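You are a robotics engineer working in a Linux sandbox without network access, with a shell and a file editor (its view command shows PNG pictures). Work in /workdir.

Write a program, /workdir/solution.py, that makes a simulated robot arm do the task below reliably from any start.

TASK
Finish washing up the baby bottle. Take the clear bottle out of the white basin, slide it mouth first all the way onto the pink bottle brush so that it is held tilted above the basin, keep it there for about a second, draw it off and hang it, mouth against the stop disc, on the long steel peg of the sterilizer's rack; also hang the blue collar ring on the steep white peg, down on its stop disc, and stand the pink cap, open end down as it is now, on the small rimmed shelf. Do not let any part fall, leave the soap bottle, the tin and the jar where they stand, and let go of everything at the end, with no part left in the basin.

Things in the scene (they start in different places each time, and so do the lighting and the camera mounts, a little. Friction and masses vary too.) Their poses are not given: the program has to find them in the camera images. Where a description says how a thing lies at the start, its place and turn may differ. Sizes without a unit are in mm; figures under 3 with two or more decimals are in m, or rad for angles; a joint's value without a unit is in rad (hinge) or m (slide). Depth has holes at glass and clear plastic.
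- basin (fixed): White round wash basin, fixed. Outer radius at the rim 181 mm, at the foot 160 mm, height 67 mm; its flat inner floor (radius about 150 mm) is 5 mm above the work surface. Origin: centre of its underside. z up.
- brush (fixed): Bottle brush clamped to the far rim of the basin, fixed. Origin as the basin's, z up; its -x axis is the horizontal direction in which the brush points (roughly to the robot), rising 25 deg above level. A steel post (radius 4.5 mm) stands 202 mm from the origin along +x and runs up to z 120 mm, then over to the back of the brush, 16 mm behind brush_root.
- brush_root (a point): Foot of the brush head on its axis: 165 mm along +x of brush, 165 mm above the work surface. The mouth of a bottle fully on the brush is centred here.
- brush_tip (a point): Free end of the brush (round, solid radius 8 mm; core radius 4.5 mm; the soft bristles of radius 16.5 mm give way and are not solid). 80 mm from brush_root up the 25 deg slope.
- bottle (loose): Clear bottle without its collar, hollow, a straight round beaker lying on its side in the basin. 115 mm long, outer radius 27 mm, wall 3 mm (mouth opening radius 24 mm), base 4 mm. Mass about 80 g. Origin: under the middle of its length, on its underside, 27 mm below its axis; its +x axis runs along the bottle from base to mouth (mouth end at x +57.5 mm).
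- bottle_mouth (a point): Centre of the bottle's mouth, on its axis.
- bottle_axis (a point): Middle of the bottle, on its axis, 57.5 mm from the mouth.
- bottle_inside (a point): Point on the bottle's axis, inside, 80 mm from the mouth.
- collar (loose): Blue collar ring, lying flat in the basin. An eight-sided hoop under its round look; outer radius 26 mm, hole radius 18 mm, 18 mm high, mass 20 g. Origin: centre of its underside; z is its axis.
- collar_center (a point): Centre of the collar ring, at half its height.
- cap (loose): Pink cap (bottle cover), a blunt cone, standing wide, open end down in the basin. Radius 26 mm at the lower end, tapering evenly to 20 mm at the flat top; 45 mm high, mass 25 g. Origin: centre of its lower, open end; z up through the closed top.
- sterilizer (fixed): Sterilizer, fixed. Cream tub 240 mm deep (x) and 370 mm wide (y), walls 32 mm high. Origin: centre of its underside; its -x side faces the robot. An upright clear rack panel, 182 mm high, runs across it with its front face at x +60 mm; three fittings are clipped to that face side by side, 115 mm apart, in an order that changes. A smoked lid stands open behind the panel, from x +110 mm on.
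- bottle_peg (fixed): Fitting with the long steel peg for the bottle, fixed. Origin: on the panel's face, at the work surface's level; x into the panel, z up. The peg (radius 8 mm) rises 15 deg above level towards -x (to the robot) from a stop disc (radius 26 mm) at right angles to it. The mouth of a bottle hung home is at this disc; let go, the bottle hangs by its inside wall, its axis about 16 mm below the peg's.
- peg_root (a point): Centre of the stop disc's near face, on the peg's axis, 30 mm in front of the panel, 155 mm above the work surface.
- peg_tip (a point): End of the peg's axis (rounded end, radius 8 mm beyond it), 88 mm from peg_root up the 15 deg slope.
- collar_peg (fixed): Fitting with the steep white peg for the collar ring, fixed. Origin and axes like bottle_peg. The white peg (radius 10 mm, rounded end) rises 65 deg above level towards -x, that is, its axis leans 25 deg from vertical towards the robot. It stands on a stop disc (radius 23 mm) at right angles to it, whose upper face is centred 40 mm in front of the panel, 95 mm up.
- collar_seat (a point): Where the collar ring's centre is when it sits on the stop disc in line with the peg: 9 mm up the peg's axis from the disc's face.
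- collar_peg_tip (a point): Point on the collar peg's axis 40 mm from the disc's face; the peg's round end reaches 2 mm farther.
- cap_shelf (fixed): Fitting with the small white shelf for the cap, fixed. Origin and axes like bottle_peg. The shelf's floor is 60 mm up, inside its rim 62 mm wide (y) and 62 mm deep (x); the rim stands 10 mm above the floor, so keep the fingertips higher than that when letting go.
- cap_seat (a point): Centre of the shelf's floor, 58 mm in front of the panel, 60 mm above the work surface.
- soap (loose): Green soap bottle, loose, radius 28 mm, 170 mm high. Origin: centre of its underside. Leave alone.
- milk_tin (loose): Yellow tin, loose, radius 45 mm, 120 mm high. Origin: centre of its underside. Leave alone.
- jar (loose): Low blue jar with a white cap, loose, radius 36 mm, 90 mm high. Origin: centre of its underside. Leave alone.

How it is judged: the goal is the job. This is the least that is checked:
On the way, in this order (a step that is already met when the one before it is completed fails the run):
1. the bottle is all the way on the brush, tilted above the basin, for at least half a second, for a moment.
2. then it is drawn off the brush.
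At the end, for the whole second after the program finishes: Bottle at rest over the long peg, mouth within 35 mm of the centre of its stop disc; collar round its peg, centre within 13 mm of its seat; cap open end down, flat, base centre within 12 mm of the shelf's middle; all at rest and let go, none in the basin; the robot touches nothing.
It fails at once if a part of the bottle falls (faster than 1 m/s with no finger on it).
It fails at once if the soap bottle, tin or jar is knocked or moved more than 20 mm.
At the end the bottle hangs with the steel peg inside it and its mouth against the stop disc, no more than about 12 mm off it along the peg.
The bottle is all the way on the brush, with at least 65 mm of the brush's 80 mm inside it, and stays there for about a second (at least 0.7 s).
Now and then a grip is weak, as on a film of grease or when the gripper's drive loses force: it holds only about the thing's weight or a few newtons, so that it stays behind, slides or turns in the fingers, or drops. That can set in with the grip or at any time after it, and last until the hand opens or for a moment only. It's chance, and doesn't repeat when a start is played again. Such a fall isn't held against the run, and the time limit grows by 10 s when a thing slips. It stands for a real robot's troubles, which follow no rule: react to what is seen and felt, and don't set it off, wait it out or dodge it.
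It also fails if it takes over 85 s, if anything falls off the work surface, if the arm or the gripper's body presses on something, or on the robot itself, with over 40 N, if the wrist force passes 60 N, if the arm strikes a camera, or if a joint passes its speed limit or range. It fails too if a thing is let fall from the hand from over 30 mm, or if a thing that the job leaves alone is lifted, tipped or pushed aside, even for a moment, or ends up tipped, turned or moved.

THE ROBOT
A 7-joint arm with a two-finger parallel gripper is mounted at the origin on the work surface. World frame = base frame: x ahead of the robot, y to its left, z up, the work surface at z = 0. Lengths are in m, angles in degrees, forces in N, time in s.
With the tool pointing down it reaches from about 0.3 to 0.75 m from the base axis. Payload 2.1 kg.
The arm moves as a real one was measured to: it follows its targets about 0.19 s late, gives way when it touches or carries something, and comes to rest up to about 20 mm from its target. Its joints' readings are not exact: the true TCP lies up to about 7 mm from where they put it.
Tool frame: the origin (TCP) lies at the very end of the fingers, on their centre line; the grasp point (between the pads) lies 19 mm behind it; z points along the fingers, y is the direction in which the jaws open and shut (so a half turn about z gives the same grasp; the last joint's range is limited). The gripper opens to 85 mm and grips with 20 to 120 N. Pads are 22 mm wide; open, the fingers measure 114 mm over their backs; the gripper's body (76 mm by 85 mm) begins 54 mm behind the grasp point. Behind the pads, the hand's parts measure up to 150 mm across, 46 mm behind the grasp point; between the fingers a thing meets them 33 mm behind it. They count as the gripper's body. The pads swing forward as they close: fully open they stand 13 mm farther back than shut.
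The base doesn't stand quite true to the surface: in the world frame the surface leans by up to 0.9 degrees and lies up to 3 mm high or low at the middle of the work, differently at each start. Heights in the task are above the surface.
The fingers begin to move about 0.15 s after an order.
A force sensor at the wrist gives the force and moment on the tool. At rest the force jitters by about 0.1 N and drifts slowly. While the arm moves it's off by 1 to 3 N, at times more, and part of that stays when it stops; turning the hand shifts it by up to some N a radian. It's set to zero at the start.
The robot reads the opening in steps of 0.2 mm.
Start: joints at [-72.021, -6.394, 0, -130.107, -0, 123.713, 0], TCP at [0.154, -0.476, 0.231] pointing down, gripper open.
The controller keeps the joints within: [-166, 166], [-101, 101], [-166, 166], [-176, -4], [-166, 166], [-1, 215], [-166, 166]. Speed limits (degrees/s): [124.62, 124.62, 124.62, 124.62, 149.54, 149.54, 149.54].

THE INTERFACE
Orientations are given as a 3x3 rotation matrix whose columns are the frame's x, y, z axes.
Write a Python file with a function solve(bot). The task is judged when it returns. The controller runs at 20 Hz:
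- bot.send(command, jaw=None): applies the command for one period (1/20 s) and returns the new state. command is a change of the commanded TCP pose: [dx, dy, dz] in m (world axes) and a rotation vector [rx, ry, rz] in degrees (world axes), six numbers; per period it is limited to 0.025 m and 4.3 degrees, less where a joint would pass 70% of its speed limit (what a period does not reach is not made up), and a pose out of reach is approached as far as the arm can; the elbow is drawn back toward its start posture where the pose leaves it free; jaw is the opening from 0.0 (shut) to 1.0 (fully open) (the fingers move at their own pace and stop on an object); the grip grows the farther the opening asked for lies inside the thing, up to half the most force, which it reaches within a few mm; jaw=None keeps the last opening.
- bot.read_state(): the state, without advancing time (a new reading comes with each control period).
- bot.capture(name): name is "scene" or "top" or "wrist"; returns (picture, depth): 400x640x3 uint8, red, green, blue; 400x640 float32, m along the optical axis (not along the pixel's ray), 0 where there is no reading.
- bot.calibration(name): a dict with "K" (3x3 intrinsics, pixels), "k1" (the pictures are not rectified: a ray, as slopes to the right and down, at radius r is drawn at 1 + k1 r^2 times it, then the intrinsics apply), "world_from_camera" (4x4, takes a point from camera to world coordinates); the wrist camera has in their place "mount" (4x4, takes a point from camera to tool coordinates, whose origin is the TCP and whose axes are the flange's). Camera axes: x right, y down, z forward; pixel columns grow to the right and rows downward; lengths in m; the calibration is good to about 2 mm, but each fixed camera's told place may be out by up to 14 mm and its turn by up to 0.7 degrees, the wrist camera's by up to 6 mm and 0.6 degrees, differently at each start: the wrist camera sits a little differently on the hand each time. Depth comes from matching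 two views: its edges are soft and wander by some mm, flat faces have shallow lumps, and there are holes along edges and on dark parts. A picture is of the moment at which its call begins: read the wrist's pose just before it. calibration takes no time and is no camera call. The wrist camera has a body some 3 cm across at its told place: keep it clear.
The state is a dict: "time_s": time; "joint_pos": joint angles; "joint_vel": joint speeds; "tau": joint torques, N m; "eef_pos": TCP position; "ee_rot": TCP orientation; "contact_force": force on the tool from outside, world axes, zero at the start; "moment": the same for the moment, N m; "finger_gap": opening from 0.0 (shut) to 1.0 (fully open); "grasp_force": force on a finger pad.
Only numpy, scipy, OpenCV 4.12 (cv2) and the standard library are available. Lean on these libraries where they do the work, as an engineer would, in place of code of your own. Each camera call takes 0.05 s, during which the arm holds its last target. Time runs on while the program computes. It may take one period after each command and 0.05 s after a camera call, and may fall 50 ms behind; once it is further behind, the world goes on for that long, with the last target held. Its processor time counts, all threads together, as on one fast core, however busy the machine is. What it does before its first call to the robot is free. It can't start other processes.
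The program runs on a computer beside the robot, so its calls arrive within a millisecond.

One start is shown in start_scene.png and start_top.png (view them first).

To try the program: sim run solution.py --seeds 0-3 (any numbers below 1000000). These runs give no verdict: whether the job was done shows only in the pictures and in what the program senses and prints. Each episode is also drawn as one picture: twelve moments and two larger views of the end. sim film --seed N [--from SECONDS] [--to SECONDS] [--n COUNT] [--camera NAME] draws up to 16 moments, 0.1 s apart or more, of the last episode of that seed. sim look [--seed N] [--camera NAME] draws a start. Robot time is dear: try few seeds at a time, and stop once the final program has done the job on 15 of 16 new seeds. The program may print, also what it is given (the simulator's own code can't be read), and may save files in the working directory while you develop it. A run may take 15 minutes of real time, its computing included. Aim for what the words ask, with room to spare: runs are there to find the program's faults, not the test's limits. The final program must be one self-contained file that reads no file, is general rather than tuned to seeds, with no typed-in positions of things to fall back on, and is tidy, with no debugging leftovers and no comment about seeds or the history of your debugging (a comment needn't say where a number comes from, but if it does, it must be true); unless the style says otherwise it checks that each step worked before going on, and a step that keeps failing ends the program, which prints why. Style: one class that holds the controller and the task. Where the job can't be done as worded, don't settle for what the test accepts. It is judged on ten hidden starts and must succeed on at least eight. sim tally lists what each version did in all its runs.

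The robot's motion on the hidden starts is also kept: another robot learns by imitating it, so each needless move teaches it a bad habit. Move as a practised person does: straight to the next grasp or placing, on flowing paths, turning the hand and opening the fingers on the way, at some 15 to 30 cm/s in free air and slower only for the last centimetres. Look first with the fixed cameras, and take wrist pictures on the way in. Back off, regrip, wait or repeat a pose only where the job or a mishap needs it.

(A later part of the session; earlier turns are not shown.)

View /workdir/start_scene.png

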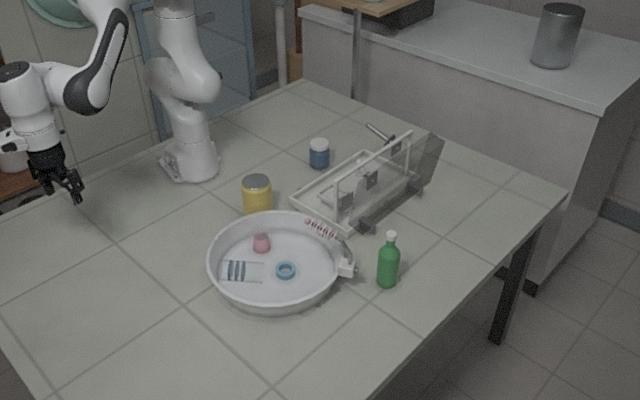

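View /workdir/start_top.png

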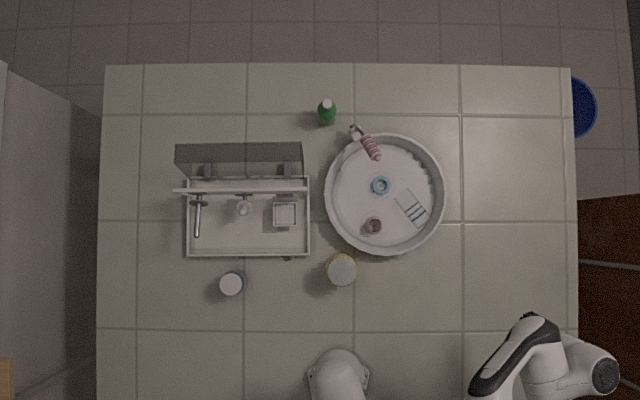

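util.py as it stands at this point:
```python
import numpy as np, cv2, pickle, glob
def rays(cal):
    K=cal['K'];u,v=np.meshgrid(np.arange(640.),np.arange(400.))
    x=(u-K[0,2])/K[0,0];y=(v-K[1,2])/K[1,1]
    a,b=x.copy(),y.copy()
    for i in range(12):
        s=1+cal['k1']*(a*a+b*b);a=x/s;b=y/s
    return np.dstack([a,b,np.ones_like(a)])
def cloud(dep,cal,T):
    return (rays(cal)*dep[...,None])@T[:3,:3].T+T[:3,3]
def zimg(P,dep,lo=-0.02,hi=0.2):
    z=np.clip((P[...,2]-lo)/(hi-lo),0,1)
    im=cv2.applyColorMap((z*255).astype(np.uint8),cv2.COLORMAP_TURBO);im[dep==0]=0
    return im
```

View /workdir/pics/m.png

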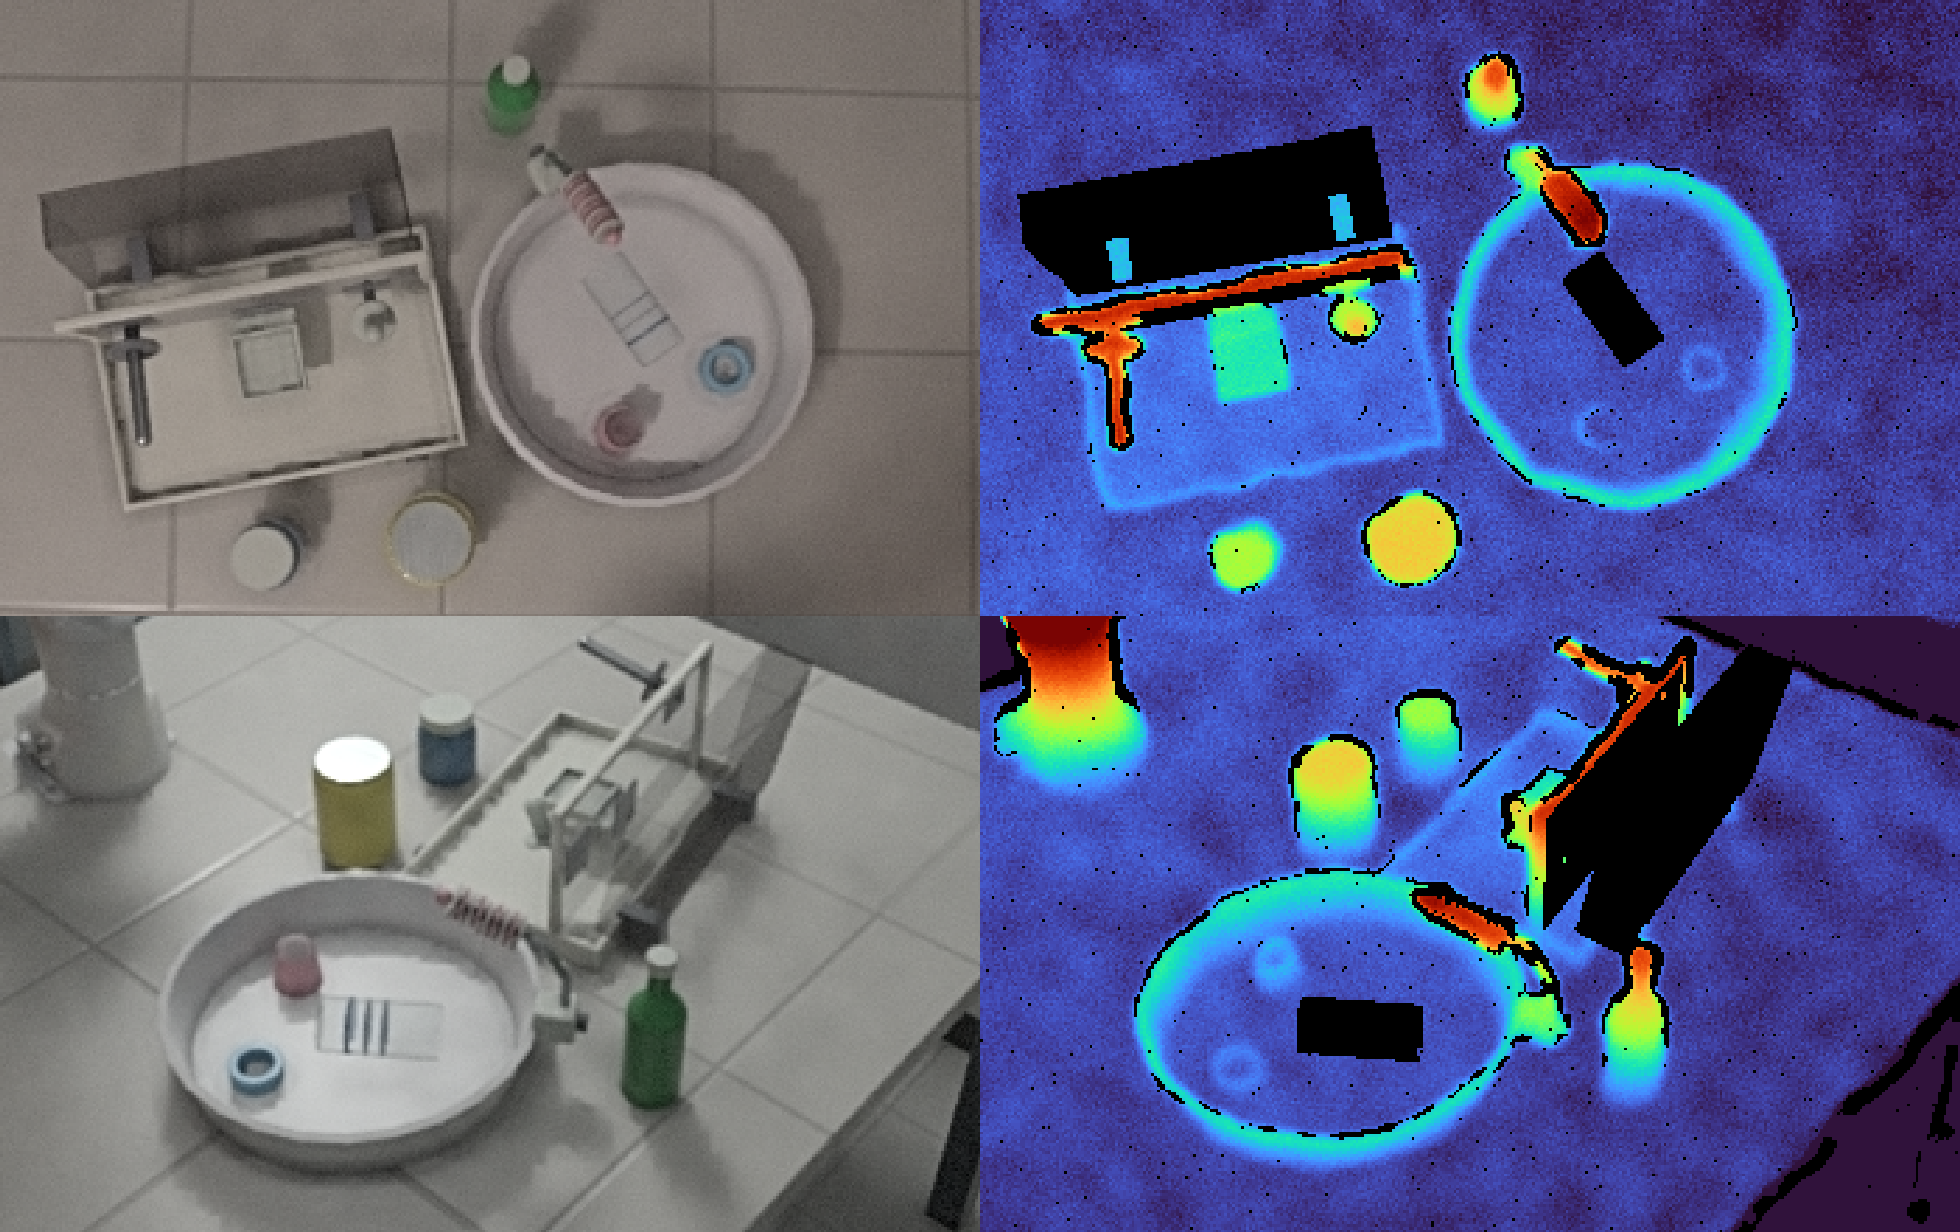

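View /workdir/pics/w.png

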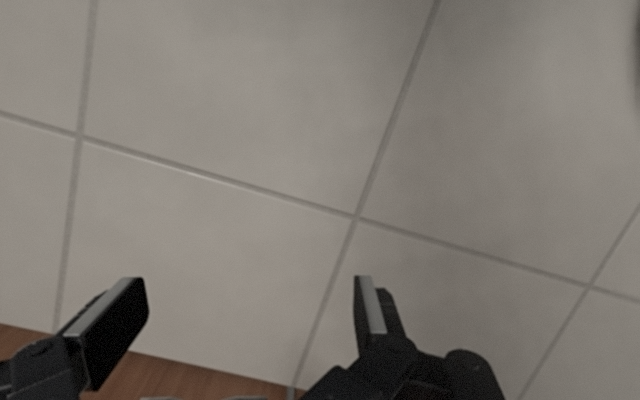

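```bash
cd /workdir; rm data/p_*; cat > probe.py <<'E'
import numpy as np, pickle, time, os
def solve(bot):
    d={}
    d['state']=bot.read_state()
    for n in ('scene','top','wrist'):
        d[n]=bot.capture(n); d[n+'_cal']=bot.calibration(n)
    f='/workdir/data/t_%d_%d.pkl'%(time.time()*1000,os.getpid())
    pickle.dump(d,open(f,'wb'));print(f)
E
sim run probe.py --seeds 0-15 > o.txt; awk '/^seed/{s=$2;sub(":","",s)} /pkl/{printf "mv %s data/p_%02d.pkl\n",$1,s}' o.txt | sh; ls data
python3 -c "
from util import *
ims=[];ws=[]
for f in sorted(glob.glob('data/p_*')):
  d=pickle.load(open(f,'rb'))
  ims.append(cv2.resize(d['top'][0][60:340,130:510,::-1],None,fx=1.3,fy=1.3,interpolation=cv2.INTER_CUBIC))
  w=d['wrist'];ws.append(np.hstack([w[0][240:,:520,::-1],cv2.applyColorMap(np.clip(w[1][240:,:520]*600,0,255).astype(np.uint8),cv2.COLORMAP_TURBO)]))
ims=ims[8:]
cv2.imwrite('pics/m.png',np.vstack([np.hstack(ims[:4]),np.hstack(ims[4:])]))
cv2.imwrite('pics/w.png',np.hstack([np.vstack(ws[:6]),np.vstack(ws[6:12])]))"
```

View /workdir/pics/m.png

View /workdir/pics/w.png

```text
p_00.pkl
p_01.pkl
p_02.pkl
p_03.pkl
p_04.pkl
p_05.pkl
p_06.pkl
p_07.pkl
p_08.pkl
p_09.pkl
p_10.pkl
p_11.pkl
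p_12.pkl
p_13.pkl
p_14.pkl
p_15.pkl
```

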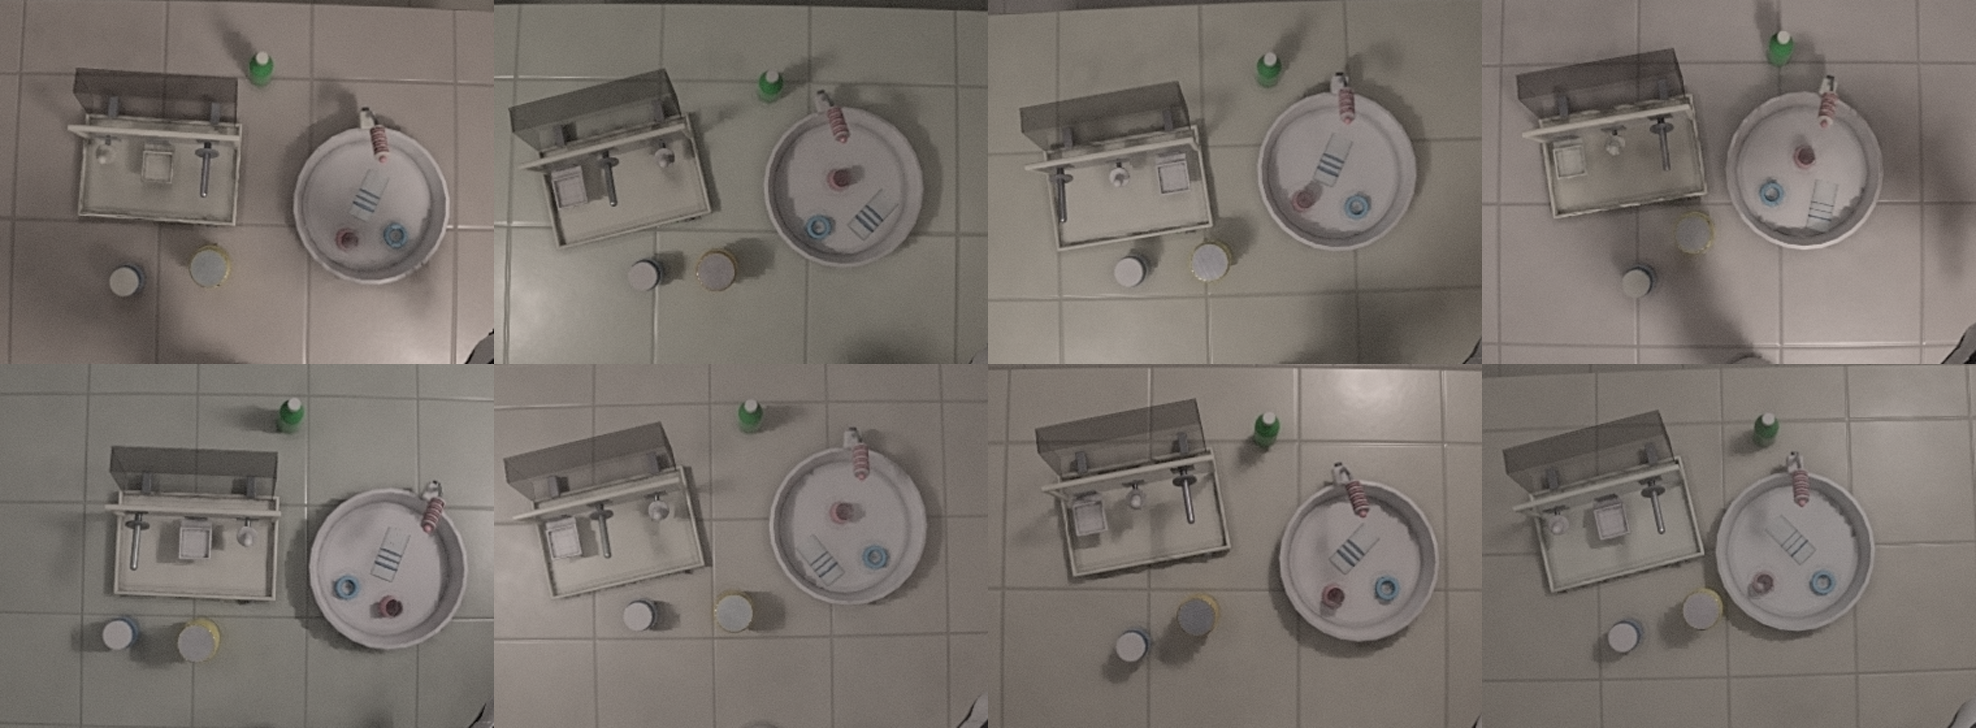

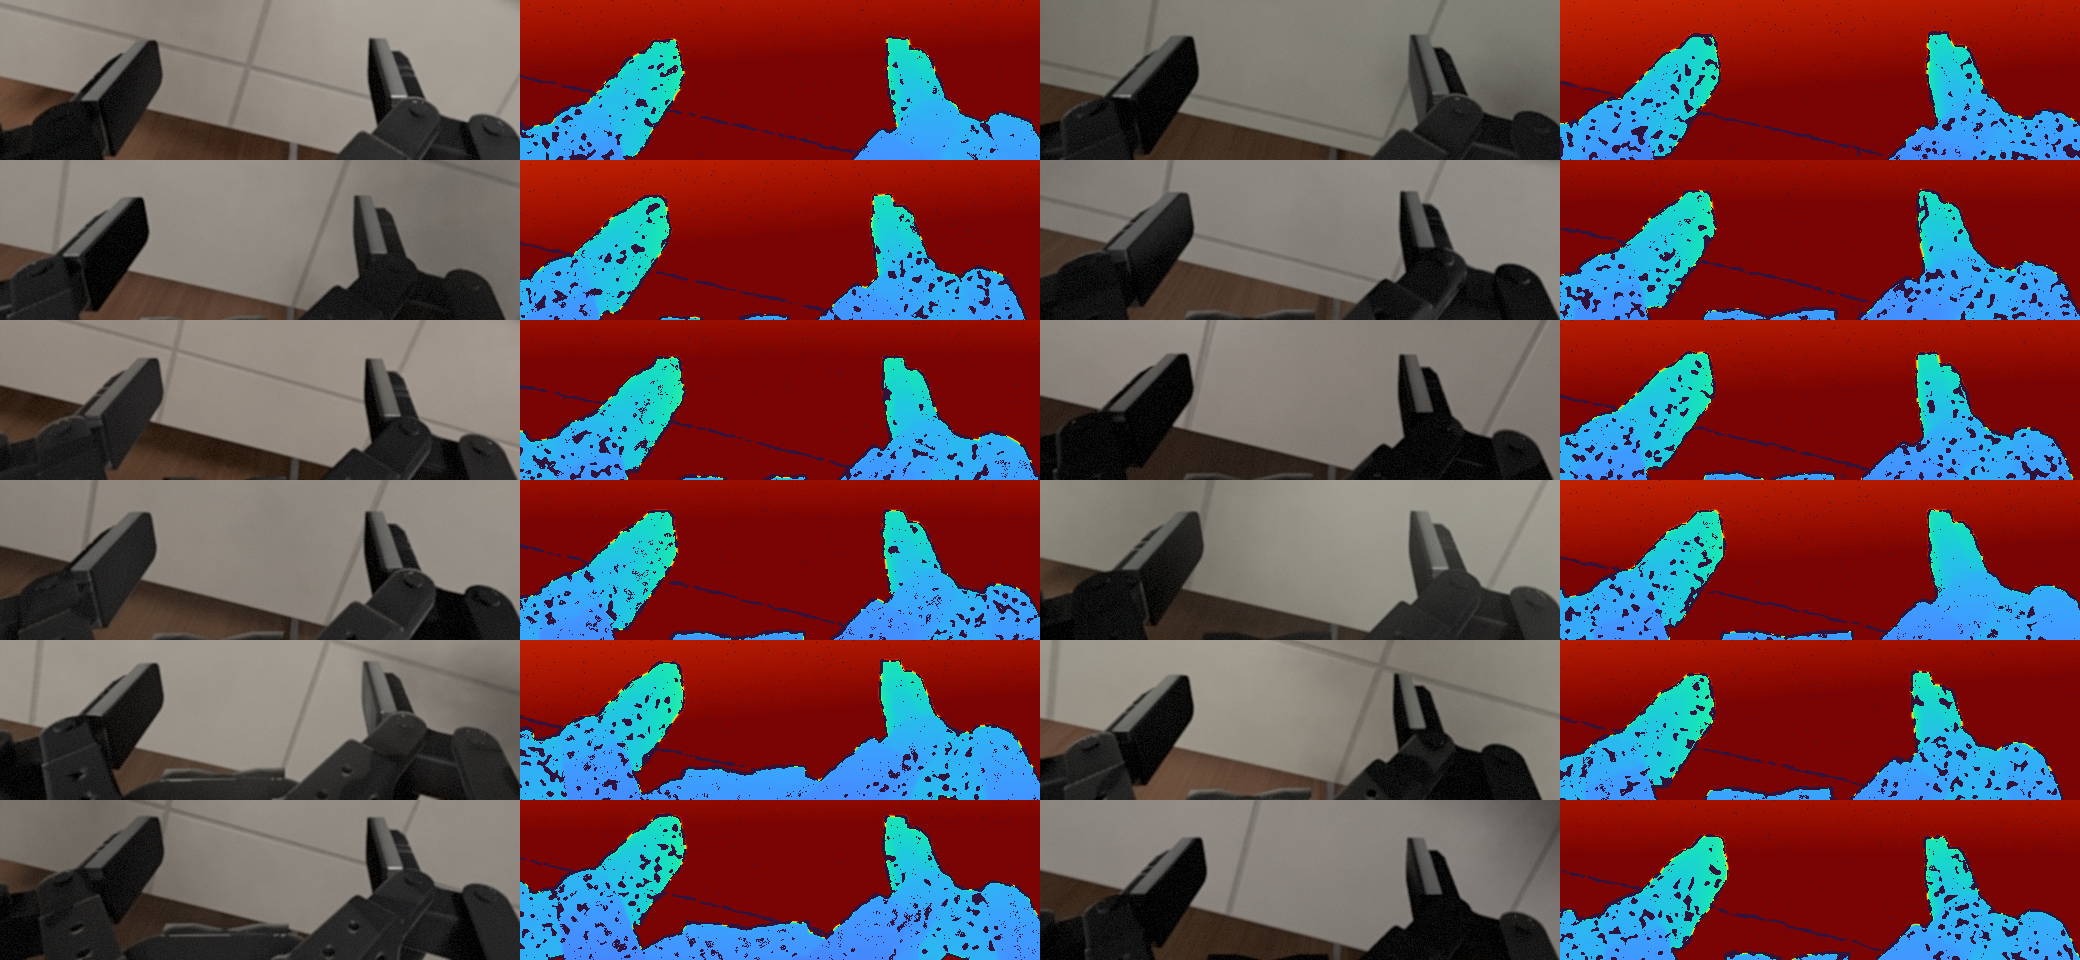

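```bash
cd /workdir; cat > t1.py <<'E'
from util import *
from scipy.optimize import least_squares
np.set_printoptions(precision=2,suppress=True)
def proj(cal,T,p):
    c=(np.atleast_2d(p)-T[:3,3])@T[:3,:3];s=c[:,:2]/c[:,2:]
    s=s*(1+cal['k1']*(s**2).sum(1,keepdims=True));K=cal['K']
    return s*K[0,0]+K[:2,2]
tiles=[];res=[]
for f in sorted(glob.glob('data/p_*')):
    d=pickle.load(open(f,'rb'));im,dep=d['wrist'];cal=d['wrist_cal'];M=cal['mount']
    g=cv2.cvtColor(im,cv2.COLOR_RGB2GRAY)
    pts=np.array([[-.011,.0425,-.013],[.011,.0425,-.013],[-.011,-.0425,-.013],[.011,-.0425,-.013]])
    uv=proj(cal,M,pts)
    t=[cv2.resize(im[255:335,u:u+70,::-1],None,fx=4,fy=4,interpolation=cv2.INTER_NEAREST) for u in (110,335)]
    for k,u0 in enumerate((110,335)):
        for p in uv[2*k:2*k+2]: cv2.circle(t[k],(int((p[0]-u0+.5)*4),int((p[1]-255+.5)*4)),3,(0,0,255),-1)
    tiles.append(np.hstack(t))
    P=cloud(dep,cal,M)
    m=(dep>0)&(P[...,2]>-.04)&(P[...,2]<-.02)&(P[...,1]>.03)&(P[...,1]<.055)&(abs(P[...,0])<.005)
    print(f,np.median(P[m],0)*1000, M[:3,3]*1000)
print(uv)
cv2.imwrite('pics/w.png',np.vstack([np.hstack(tiles[i:i+3]) for i in (0,3,6,9)]))
E
python3 t1.py
```

View /workdir/pics/w.png

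```text
data/p_00.pkl [ -1.02  42.25 -32.79] [ -82.46  -23.12 -143.3 ]
data/p_01.pkl [ -0.06  48.08 -30.08] [ -82.46  -23.12 -143.32]
data/p_02.pkl [ -0.67  43.25 -31.38] [ -82.45  -23.13 -143.33]
data/p_03.pkl [  0.23  43.87 -31.61] [ -82.46  -23.12 -143.31]
data/p_04.pkl [  0.05  43.68 -31.74] [ -82.47  -23.13 -143.32]
data/p_05.pkl [  0.05  42.78 -30.35] [ -82.45  -23.12 -143.32]
data/p_06.pkl [ -0.47  41.98 -32.26] [ -82.46  -23.12 -143.31]
data/p_07.pkl [ -0.24  45.47 -31.77] [ -82.46  -23.13 -143.32]
data/p_08.pkl [ -0.37  46.13 -30.61] [ -82.45  -23.13 -143.33]
data/p_09.pkl [ -0.48  41.68 -29.89] [ -82.46  -23.13 -143.32]
data/p_10.pkl [ -0.45  47.83 -31.36] [ -82.46  -23.12 -143.31]
data/p_11.pkl [ -0.95  42.4  -30.96] [ -82.46  -23.13 -143.33]
data/p_12.pkl [  0.02  44.41 -32.94] [ -82.45  -23.12 -143.31]
data/p_13.pkl [ -0.12  40.95 -31.32] [ -82.46  -23.13 -143.32]
data/p_14.pkl [ -0.08  42.64 -31.5 ] [ -82.46  -23.12 -143.31]
data/p_15.pkl [  0.13  49.13 -31.55] [ -82.45  -23.12 -143.32]
[[158.31 263.78]
 [165.47 309.61]
 [365.81 263.39]
 [363.74 309.03]]
```

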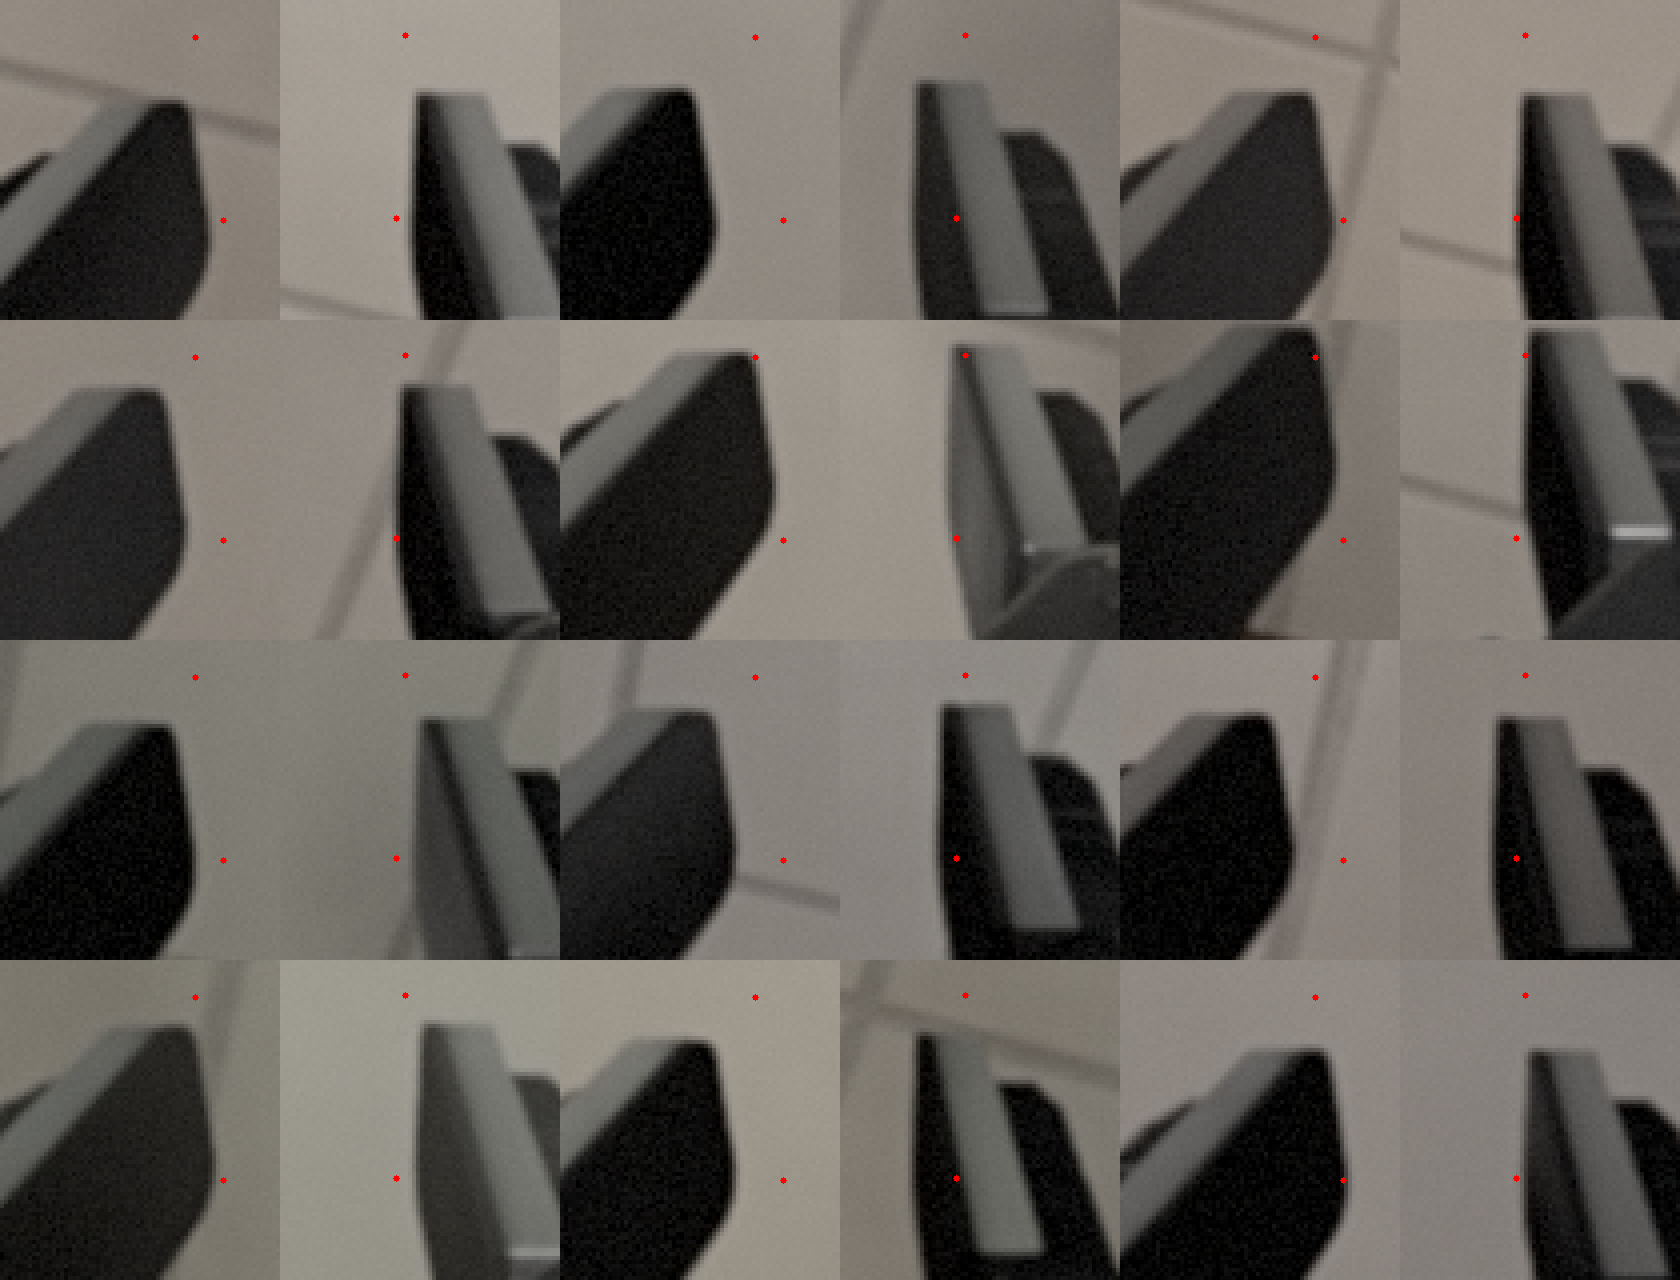

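```bash
cd /workdir; cat > t2.py <<'E'
from util import *
np.set_printoptions(precision=1,suppress=True)
tiles=[];t2=[]
for f in sorted(glob.glob('data/p_*')):
    d=pickle.load(open(f,'rb'));im,dep=d['top'];cal=d['top_cal'];P=cloud(dep,cal,cal['world_from_camera'])
    m=(dep>0)&(P[...,0]>.2)&(P[...,0]<.8)&(abs(P[...,1])<.55)&(abs(P[...,2])<.05)
    Q=P[m][::7];A=np.c_[Q[:,:2],np.ones(len(Q))];k=np.ones(len(Q),bool)
    for tol in (.015,.008,.005,.005):
        c=np.linalg.lstsq(A[k],Q[k,2],rcond=None)[0];k=abs(A@c-Q[:,2])<tol
    print(f,c*1000,np.std((A@c-Q[:,2])[k])*1000)
    P[...,2]-=P[...,0]*c[0]+P[...,1]*c[1]+c[2]
    tiles.append(cv2.resize(zimg(P,dep)[60:340,130:510],None,fx=1.3,fy=1.3,interpolation=cv2.INTER_NEAREST))
    x=cv2.GaussianBlur(im.astype(np.float32),(0,0),1)+1
    ch=np.log(x[...,0]/x[...,1]);ch2=np.log(x[...,2]/x[...,0])
    fl=(dep>0)&(abs(P[...,2])<.01)
    v=np.dstack([(ch2-np.median(ch2[fl]))*500,0*ch,(ch-np.median(ch[fl]))*700])
    t2.append(cv2.resize(np.clip(v,0,255).astype(np.uint8)[60:340,130:510],None,fx=1.3,fy=1.3))
cv2.imwrite('pics/m.png',np.vstack([np.hstack(tiles[i:i+4]) for i in (0,4,8,12)]))
cv2.imwrite('pics/w.png',np.vstack([np.hstack(t2[i:i+4]) for i in (0,4,8,12)]))
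E
python3 t2.py
```

View /workdir/pics/m.png

View /workdir/pics/w.png

```text
data/p_00.pkl [-6.1  9.1 15.2] 2.617330366742049
data/p_01.pkl [-13.1   9.5   2.6] 2.6479518642454734
data/p_02.pkl [ 6.2 13.1  7.9] 2.5859613090940634
data/p_03.pkl [12.8 -2.2  2.2] 2.6011363626515287
data/p_04.pkl [-12.8   3.4  -5.1] 2.660832912923215
data/p_05.pkl [  0.1  16.5 -10.2] 2.6666173229550183
data/p_06.pkl [-8.4 -4.9  9.2] 2.6364162025805746
data/p_07.pkl [15.   9.9 -5.4] 2.584008855022647
data/p_08.pkl [-7.6 -4.3 12.2] 2.6110333847770693
data/p_09.pkl [-5.7 -5.6  0.2] 2.6168536607376867
data/p_10.pkl [-14.6  17.    6.7] 2.620317481941843
data/p_11.pkl [ 1.7 -3.1 -2.9] 2.6393366516157113
data/p_12.pkl [12.2 -1.8 -3.2] 2.5934877896641555
data/p_13.pkl [ 4.2 10.6 -4.2] 2.610163971490697
data/p_14.pkl [ 8.8 -6.9 -0.6] 2.6091680313355083
data/p_15.pkl [-1.4 18.   1.9] 2.6252812326799675
```

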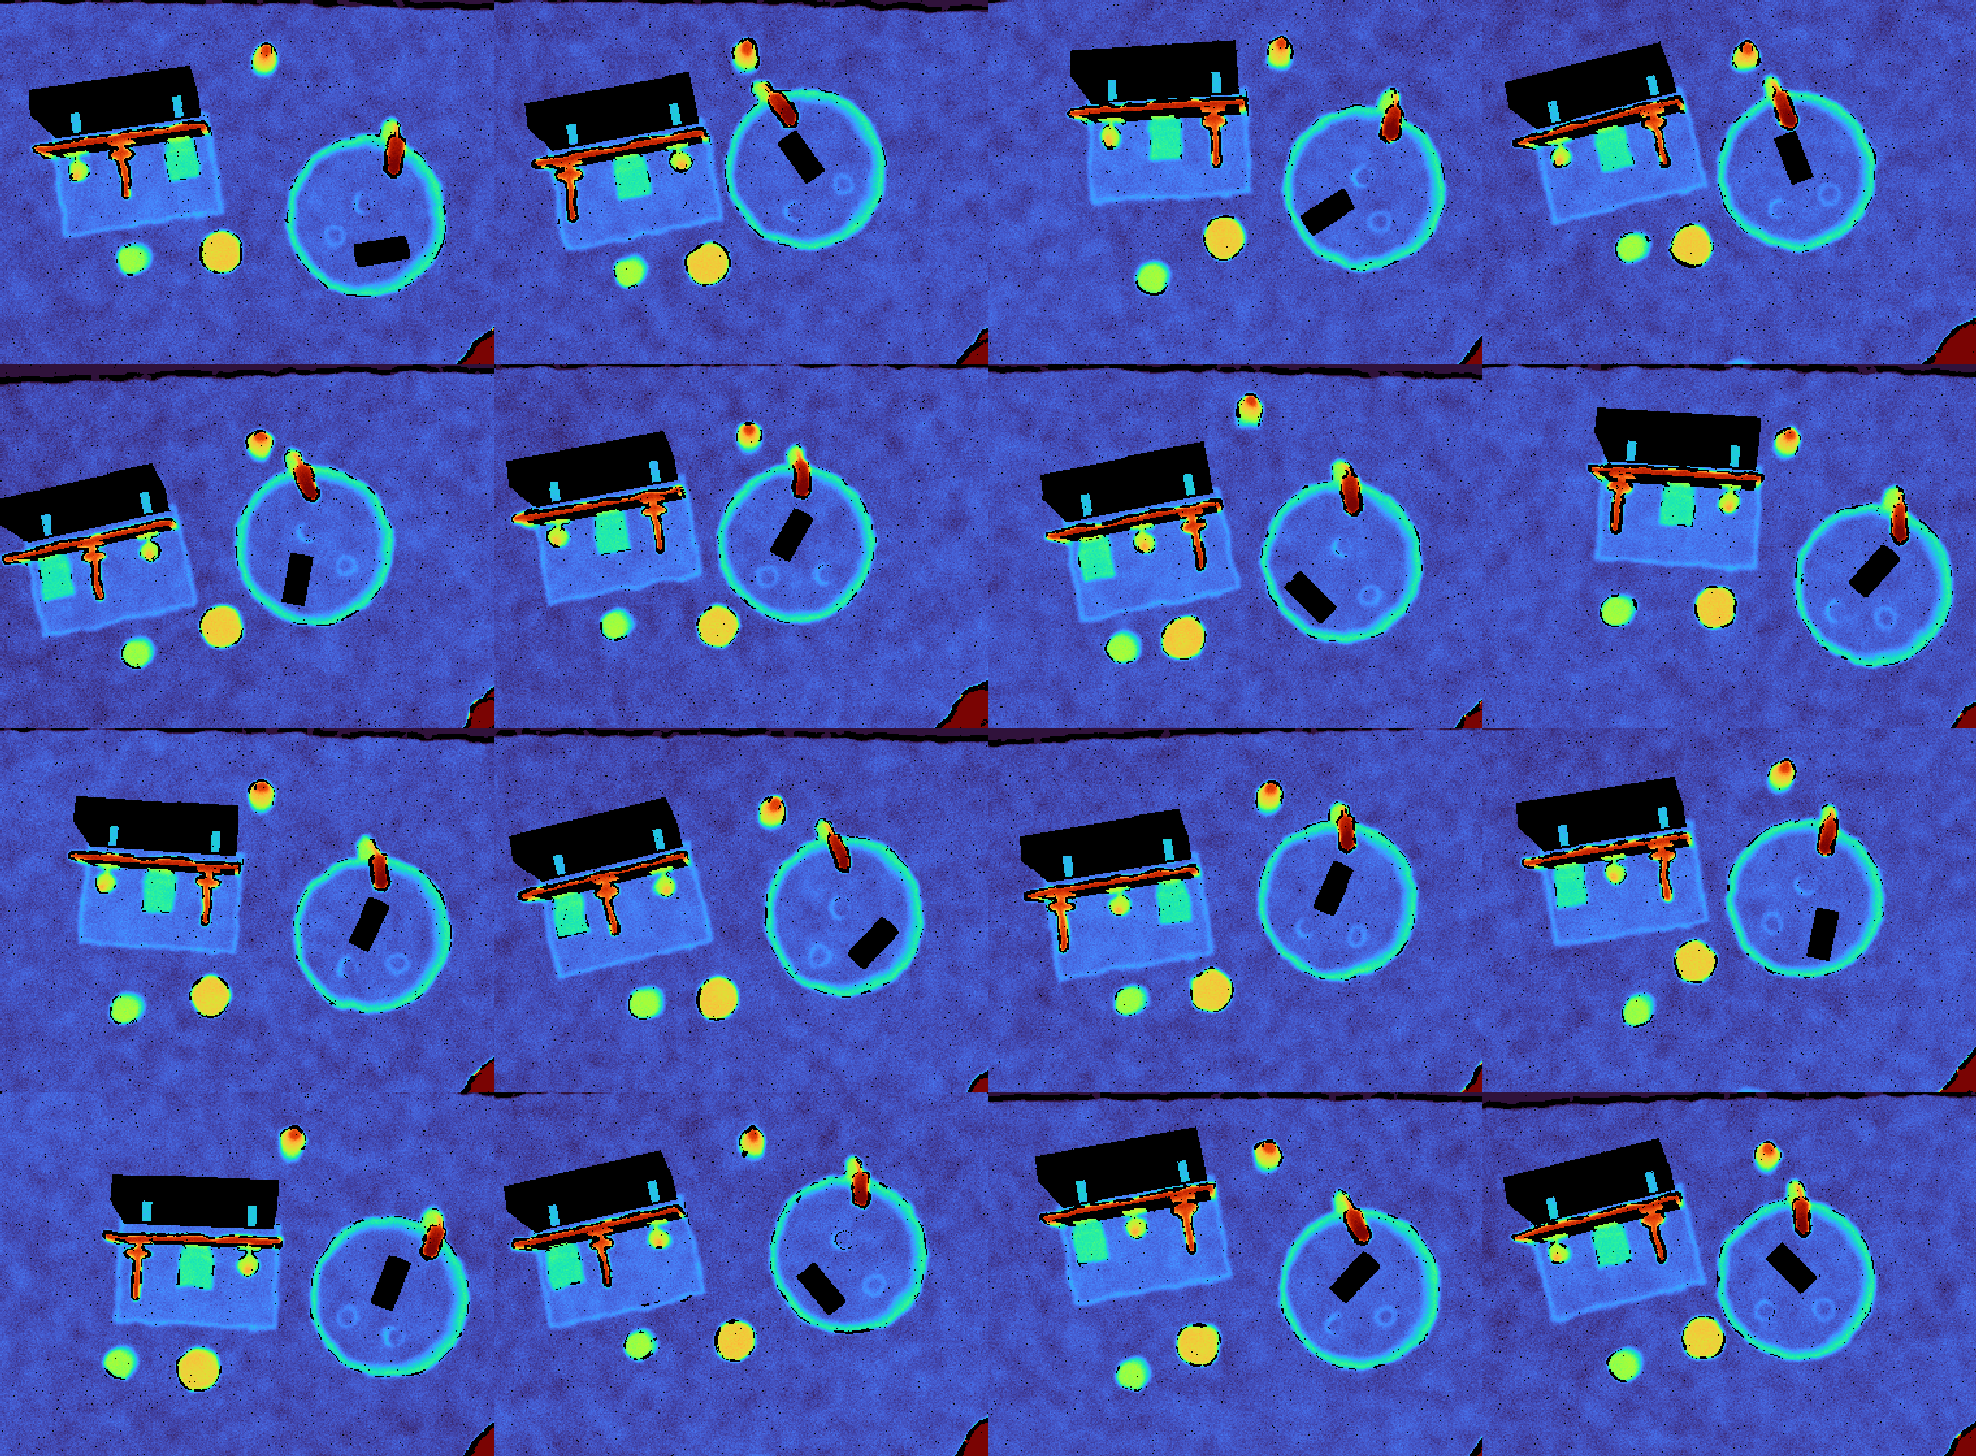

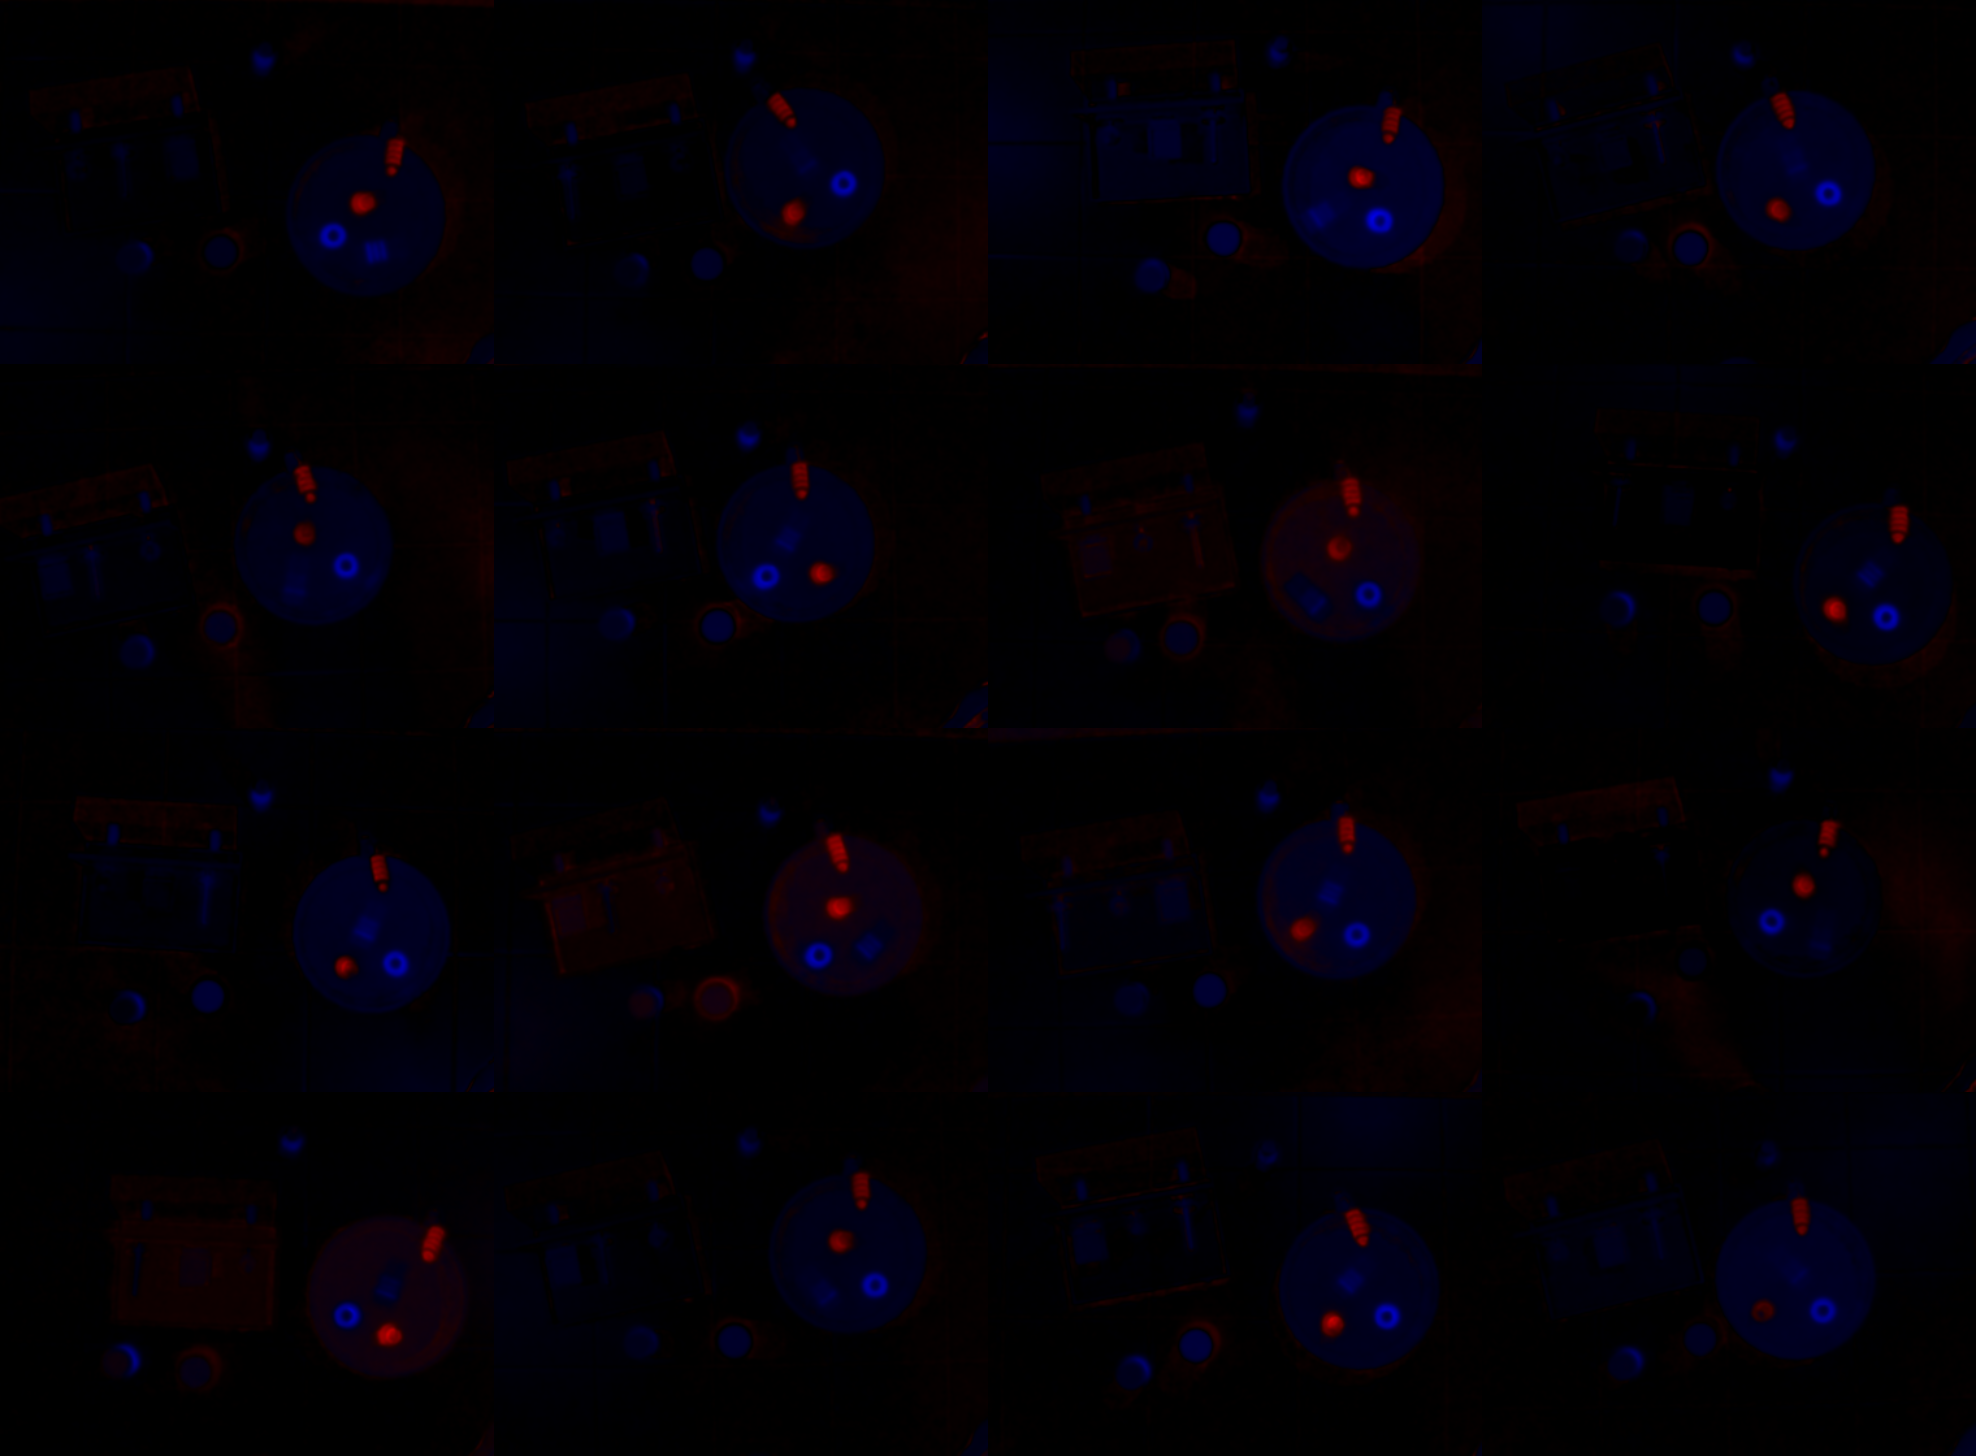

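```bash
cd /workdir; cat > probe2.py <<'E'
import numpy as np, pickle, time, os, cv2
from scipy.spatial.transform import Rotation as Rot
def rays(cal):
    K=cal['K'];u,v=np.meshgrid(np.arange(640.),np.arange(400.))
    x=(u-K[0,2])/K[0,0];y=(v-K[1,2])/K[1,1]
    a,b=x.copy(),y.copy()
    for i in range(6):
        s=1+cal['k1']*(a*a+b*b);a=x/s;b=y/s
    return np.dstack([a,b,np.ones_like(a)])
def tool(yaw,pitch=0):
    return (Rot.from_euler('ZY',[yaw,-pitch],degrees=True)*Rot.from_euler('X',180,degrees=True)).as_matrix()
def solve(bot):
    d={'pics':[],'log':[]}
    for n in ('top','wrist'):
        d[n]=bot.capture(n); d[n+'_cal']=bot.calibration(n)
    im,dep=d['top'];T=d['top_cal']['world_from_camera']
    P=(rays(d['top_cal'])*dep[...,None])@T[:3,:3].T+T[:3,3]
    ok=(dep>0)&(P[...,0]>.25)&(P[...,0]<.8)&(abs(P[...,1])<.55)
    P[...,2]-=np.median(P[ok][:,2])
    x=cv2.GaussianBlur(im.astype(np.float32),(0,0),1)+1
    bl=np.log(x[...,2]/x[...,0])*(ok&(P[...,2]<.035)&(P[...,1]<-.02));bl=cv2.blur(bl,(13,13))
    col=P[np.unravel_index(bl.argmax(),bl.shape)]
    rim=P[ok&(P[...,2]>.045)&(P[...,2]<.07)&(P[...,1]<-.04)];bas=(np.percentile(rim,2,0)+np.percentile(rim,98,0))/2
    bar=P[ok&(P[...,2]>.165)&(P[...,1]>.04)&(P[...,0]<.72)];st=np.median(bar,0)
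    print(col,bas,st)
    s=bot.read_state();S={'p':s['eef_pos'].copy(),'R':Rot.from_matrix(s['ee_rot']),'s':s}
    def step(p,R,jaw=None):
        s=bot.send(np.r_[p-S['p'],np.degrees((R*S['R'].inv()).as_rotvec())],jaw);S.update(p=p,R=R,s=s)
        d['log'].append((p,R.as_matrix(),s))
    def pic():
        s=bot.read_state();d['pics'].append((s,bot.capture('wrist')))
    def go(p,R,T,hold=.8,mid=False,jaw=None):
        p0,R0=S['p'],S['R'];p=np.array(p);w=(Rot.from_matrix(R)*R0.inv()).as_rotvec();n=int(T*20)
        for i in range(1,n+1):
            t=i/n;t=t*t*(3-2*t);step(p0+(p-p0)*t,Rot.from_rotvec(w*t)*R0,jaw)
            if mid and i==int(n*.75):pic()
        for i in range(int(hold*20)):step(S['p'],S['R'])
        if hold:pic()
    go([bas[0]-.04,bas[1],.28],tool(0),2.2,mid=True)
    go([col[0],col[1],.13],tool(0),1.2,mid=True)
    go([col[0],col[1],.13],tool(-80),1.6)
    go([col[0],col[1],.13],tool(60),2.8)
    go([col[0],col[1],.08],tool(0),1.5,jaw=.6)
    go([col[0],col[1],.28],tool(0),1.2,hold=0,jaw=0)
    go([st[0]-.08,st[1]-.15,.28],tool(8),1.8,mid=True,jaw=1)
    go([st[0]-.08,st[1],.26],tool(8),1)
    go([st[0]-.08,st[1],.26],tool(8,25),1)
    p=S['p'].copy()
    for dv in ([0,.004,0],[.004,0,0],[0,0,-.004]):
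        for k in range(4):
            p=p+dv;go(p,tool(8,25),.3,hold=0)
    f='/workdir/data/t_%d_%d.pkl'%(time.time()*1000,os.getpid())
    pickle.dump(d,open(f,'wb'));print(f)
E
sim run probe2.py --seeds 0-2 | tee o.txt; awk '/^seed/{s=$2;sub(":","",s)} /pkl/{printf "mv %s data/q_%02d.pkl\n",$1,s}' o.txt | sh
```

```text
seed 0: ran (26.25 s)
  peaks (forces smoothed over 0.04 s; joint_speed as a share of its limit): {'wrist_N': 1.39, 'joint_speed': 0.5}
  printed:
    [ 0.38610265 -0.16465283  0.00105788] [ 0.44178082 -0.23545233  0.05422489] [0.58964626 0.29387266 0.17586376]
    /workdir/data/t_1799213622892_3935.pkl
seed 1: ran (26.3 s, 0.05 s of it while the program computed)
  peaks (forces smoothed over 0.04 s; joint_speed as a share of its limit): {'wrist_N': 1.56, 'joint_speed': 0.5}
  printed:
    [ 0.50384371 -0.20805916 -0.00223187] [ 0.53501306 -0.16601326  0.05388375] [0.54953632 0.35457223 0.17519789]
    /workdir/data/t_1799213623090_3938.pkl
seed 2: ran (26.3 s, 0.05 s of it while the program computed)
  peaks (forces smoothed over 0.04 s; joint_speed as a share of its limit): {'wrist_N': 1.36, 'joint_speed': 0.5}
  printed:
    [ 0.41592825 -0.26595077 -0.00098299] [ 0.51004959 -0.22274985  0.05444949] [0.64844742 0.1774998  0.17658489]
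    /workdir/data/t_1799213624088_3936.pkl
seed 0 drawn, picture: /workdir/pics/film_21_0.png
seed 1 drawn, picture: /workdir/pics/film_21_1.png
seed 2 drawn, picture: /workdir/pics/film_21_2.png
3 run
```

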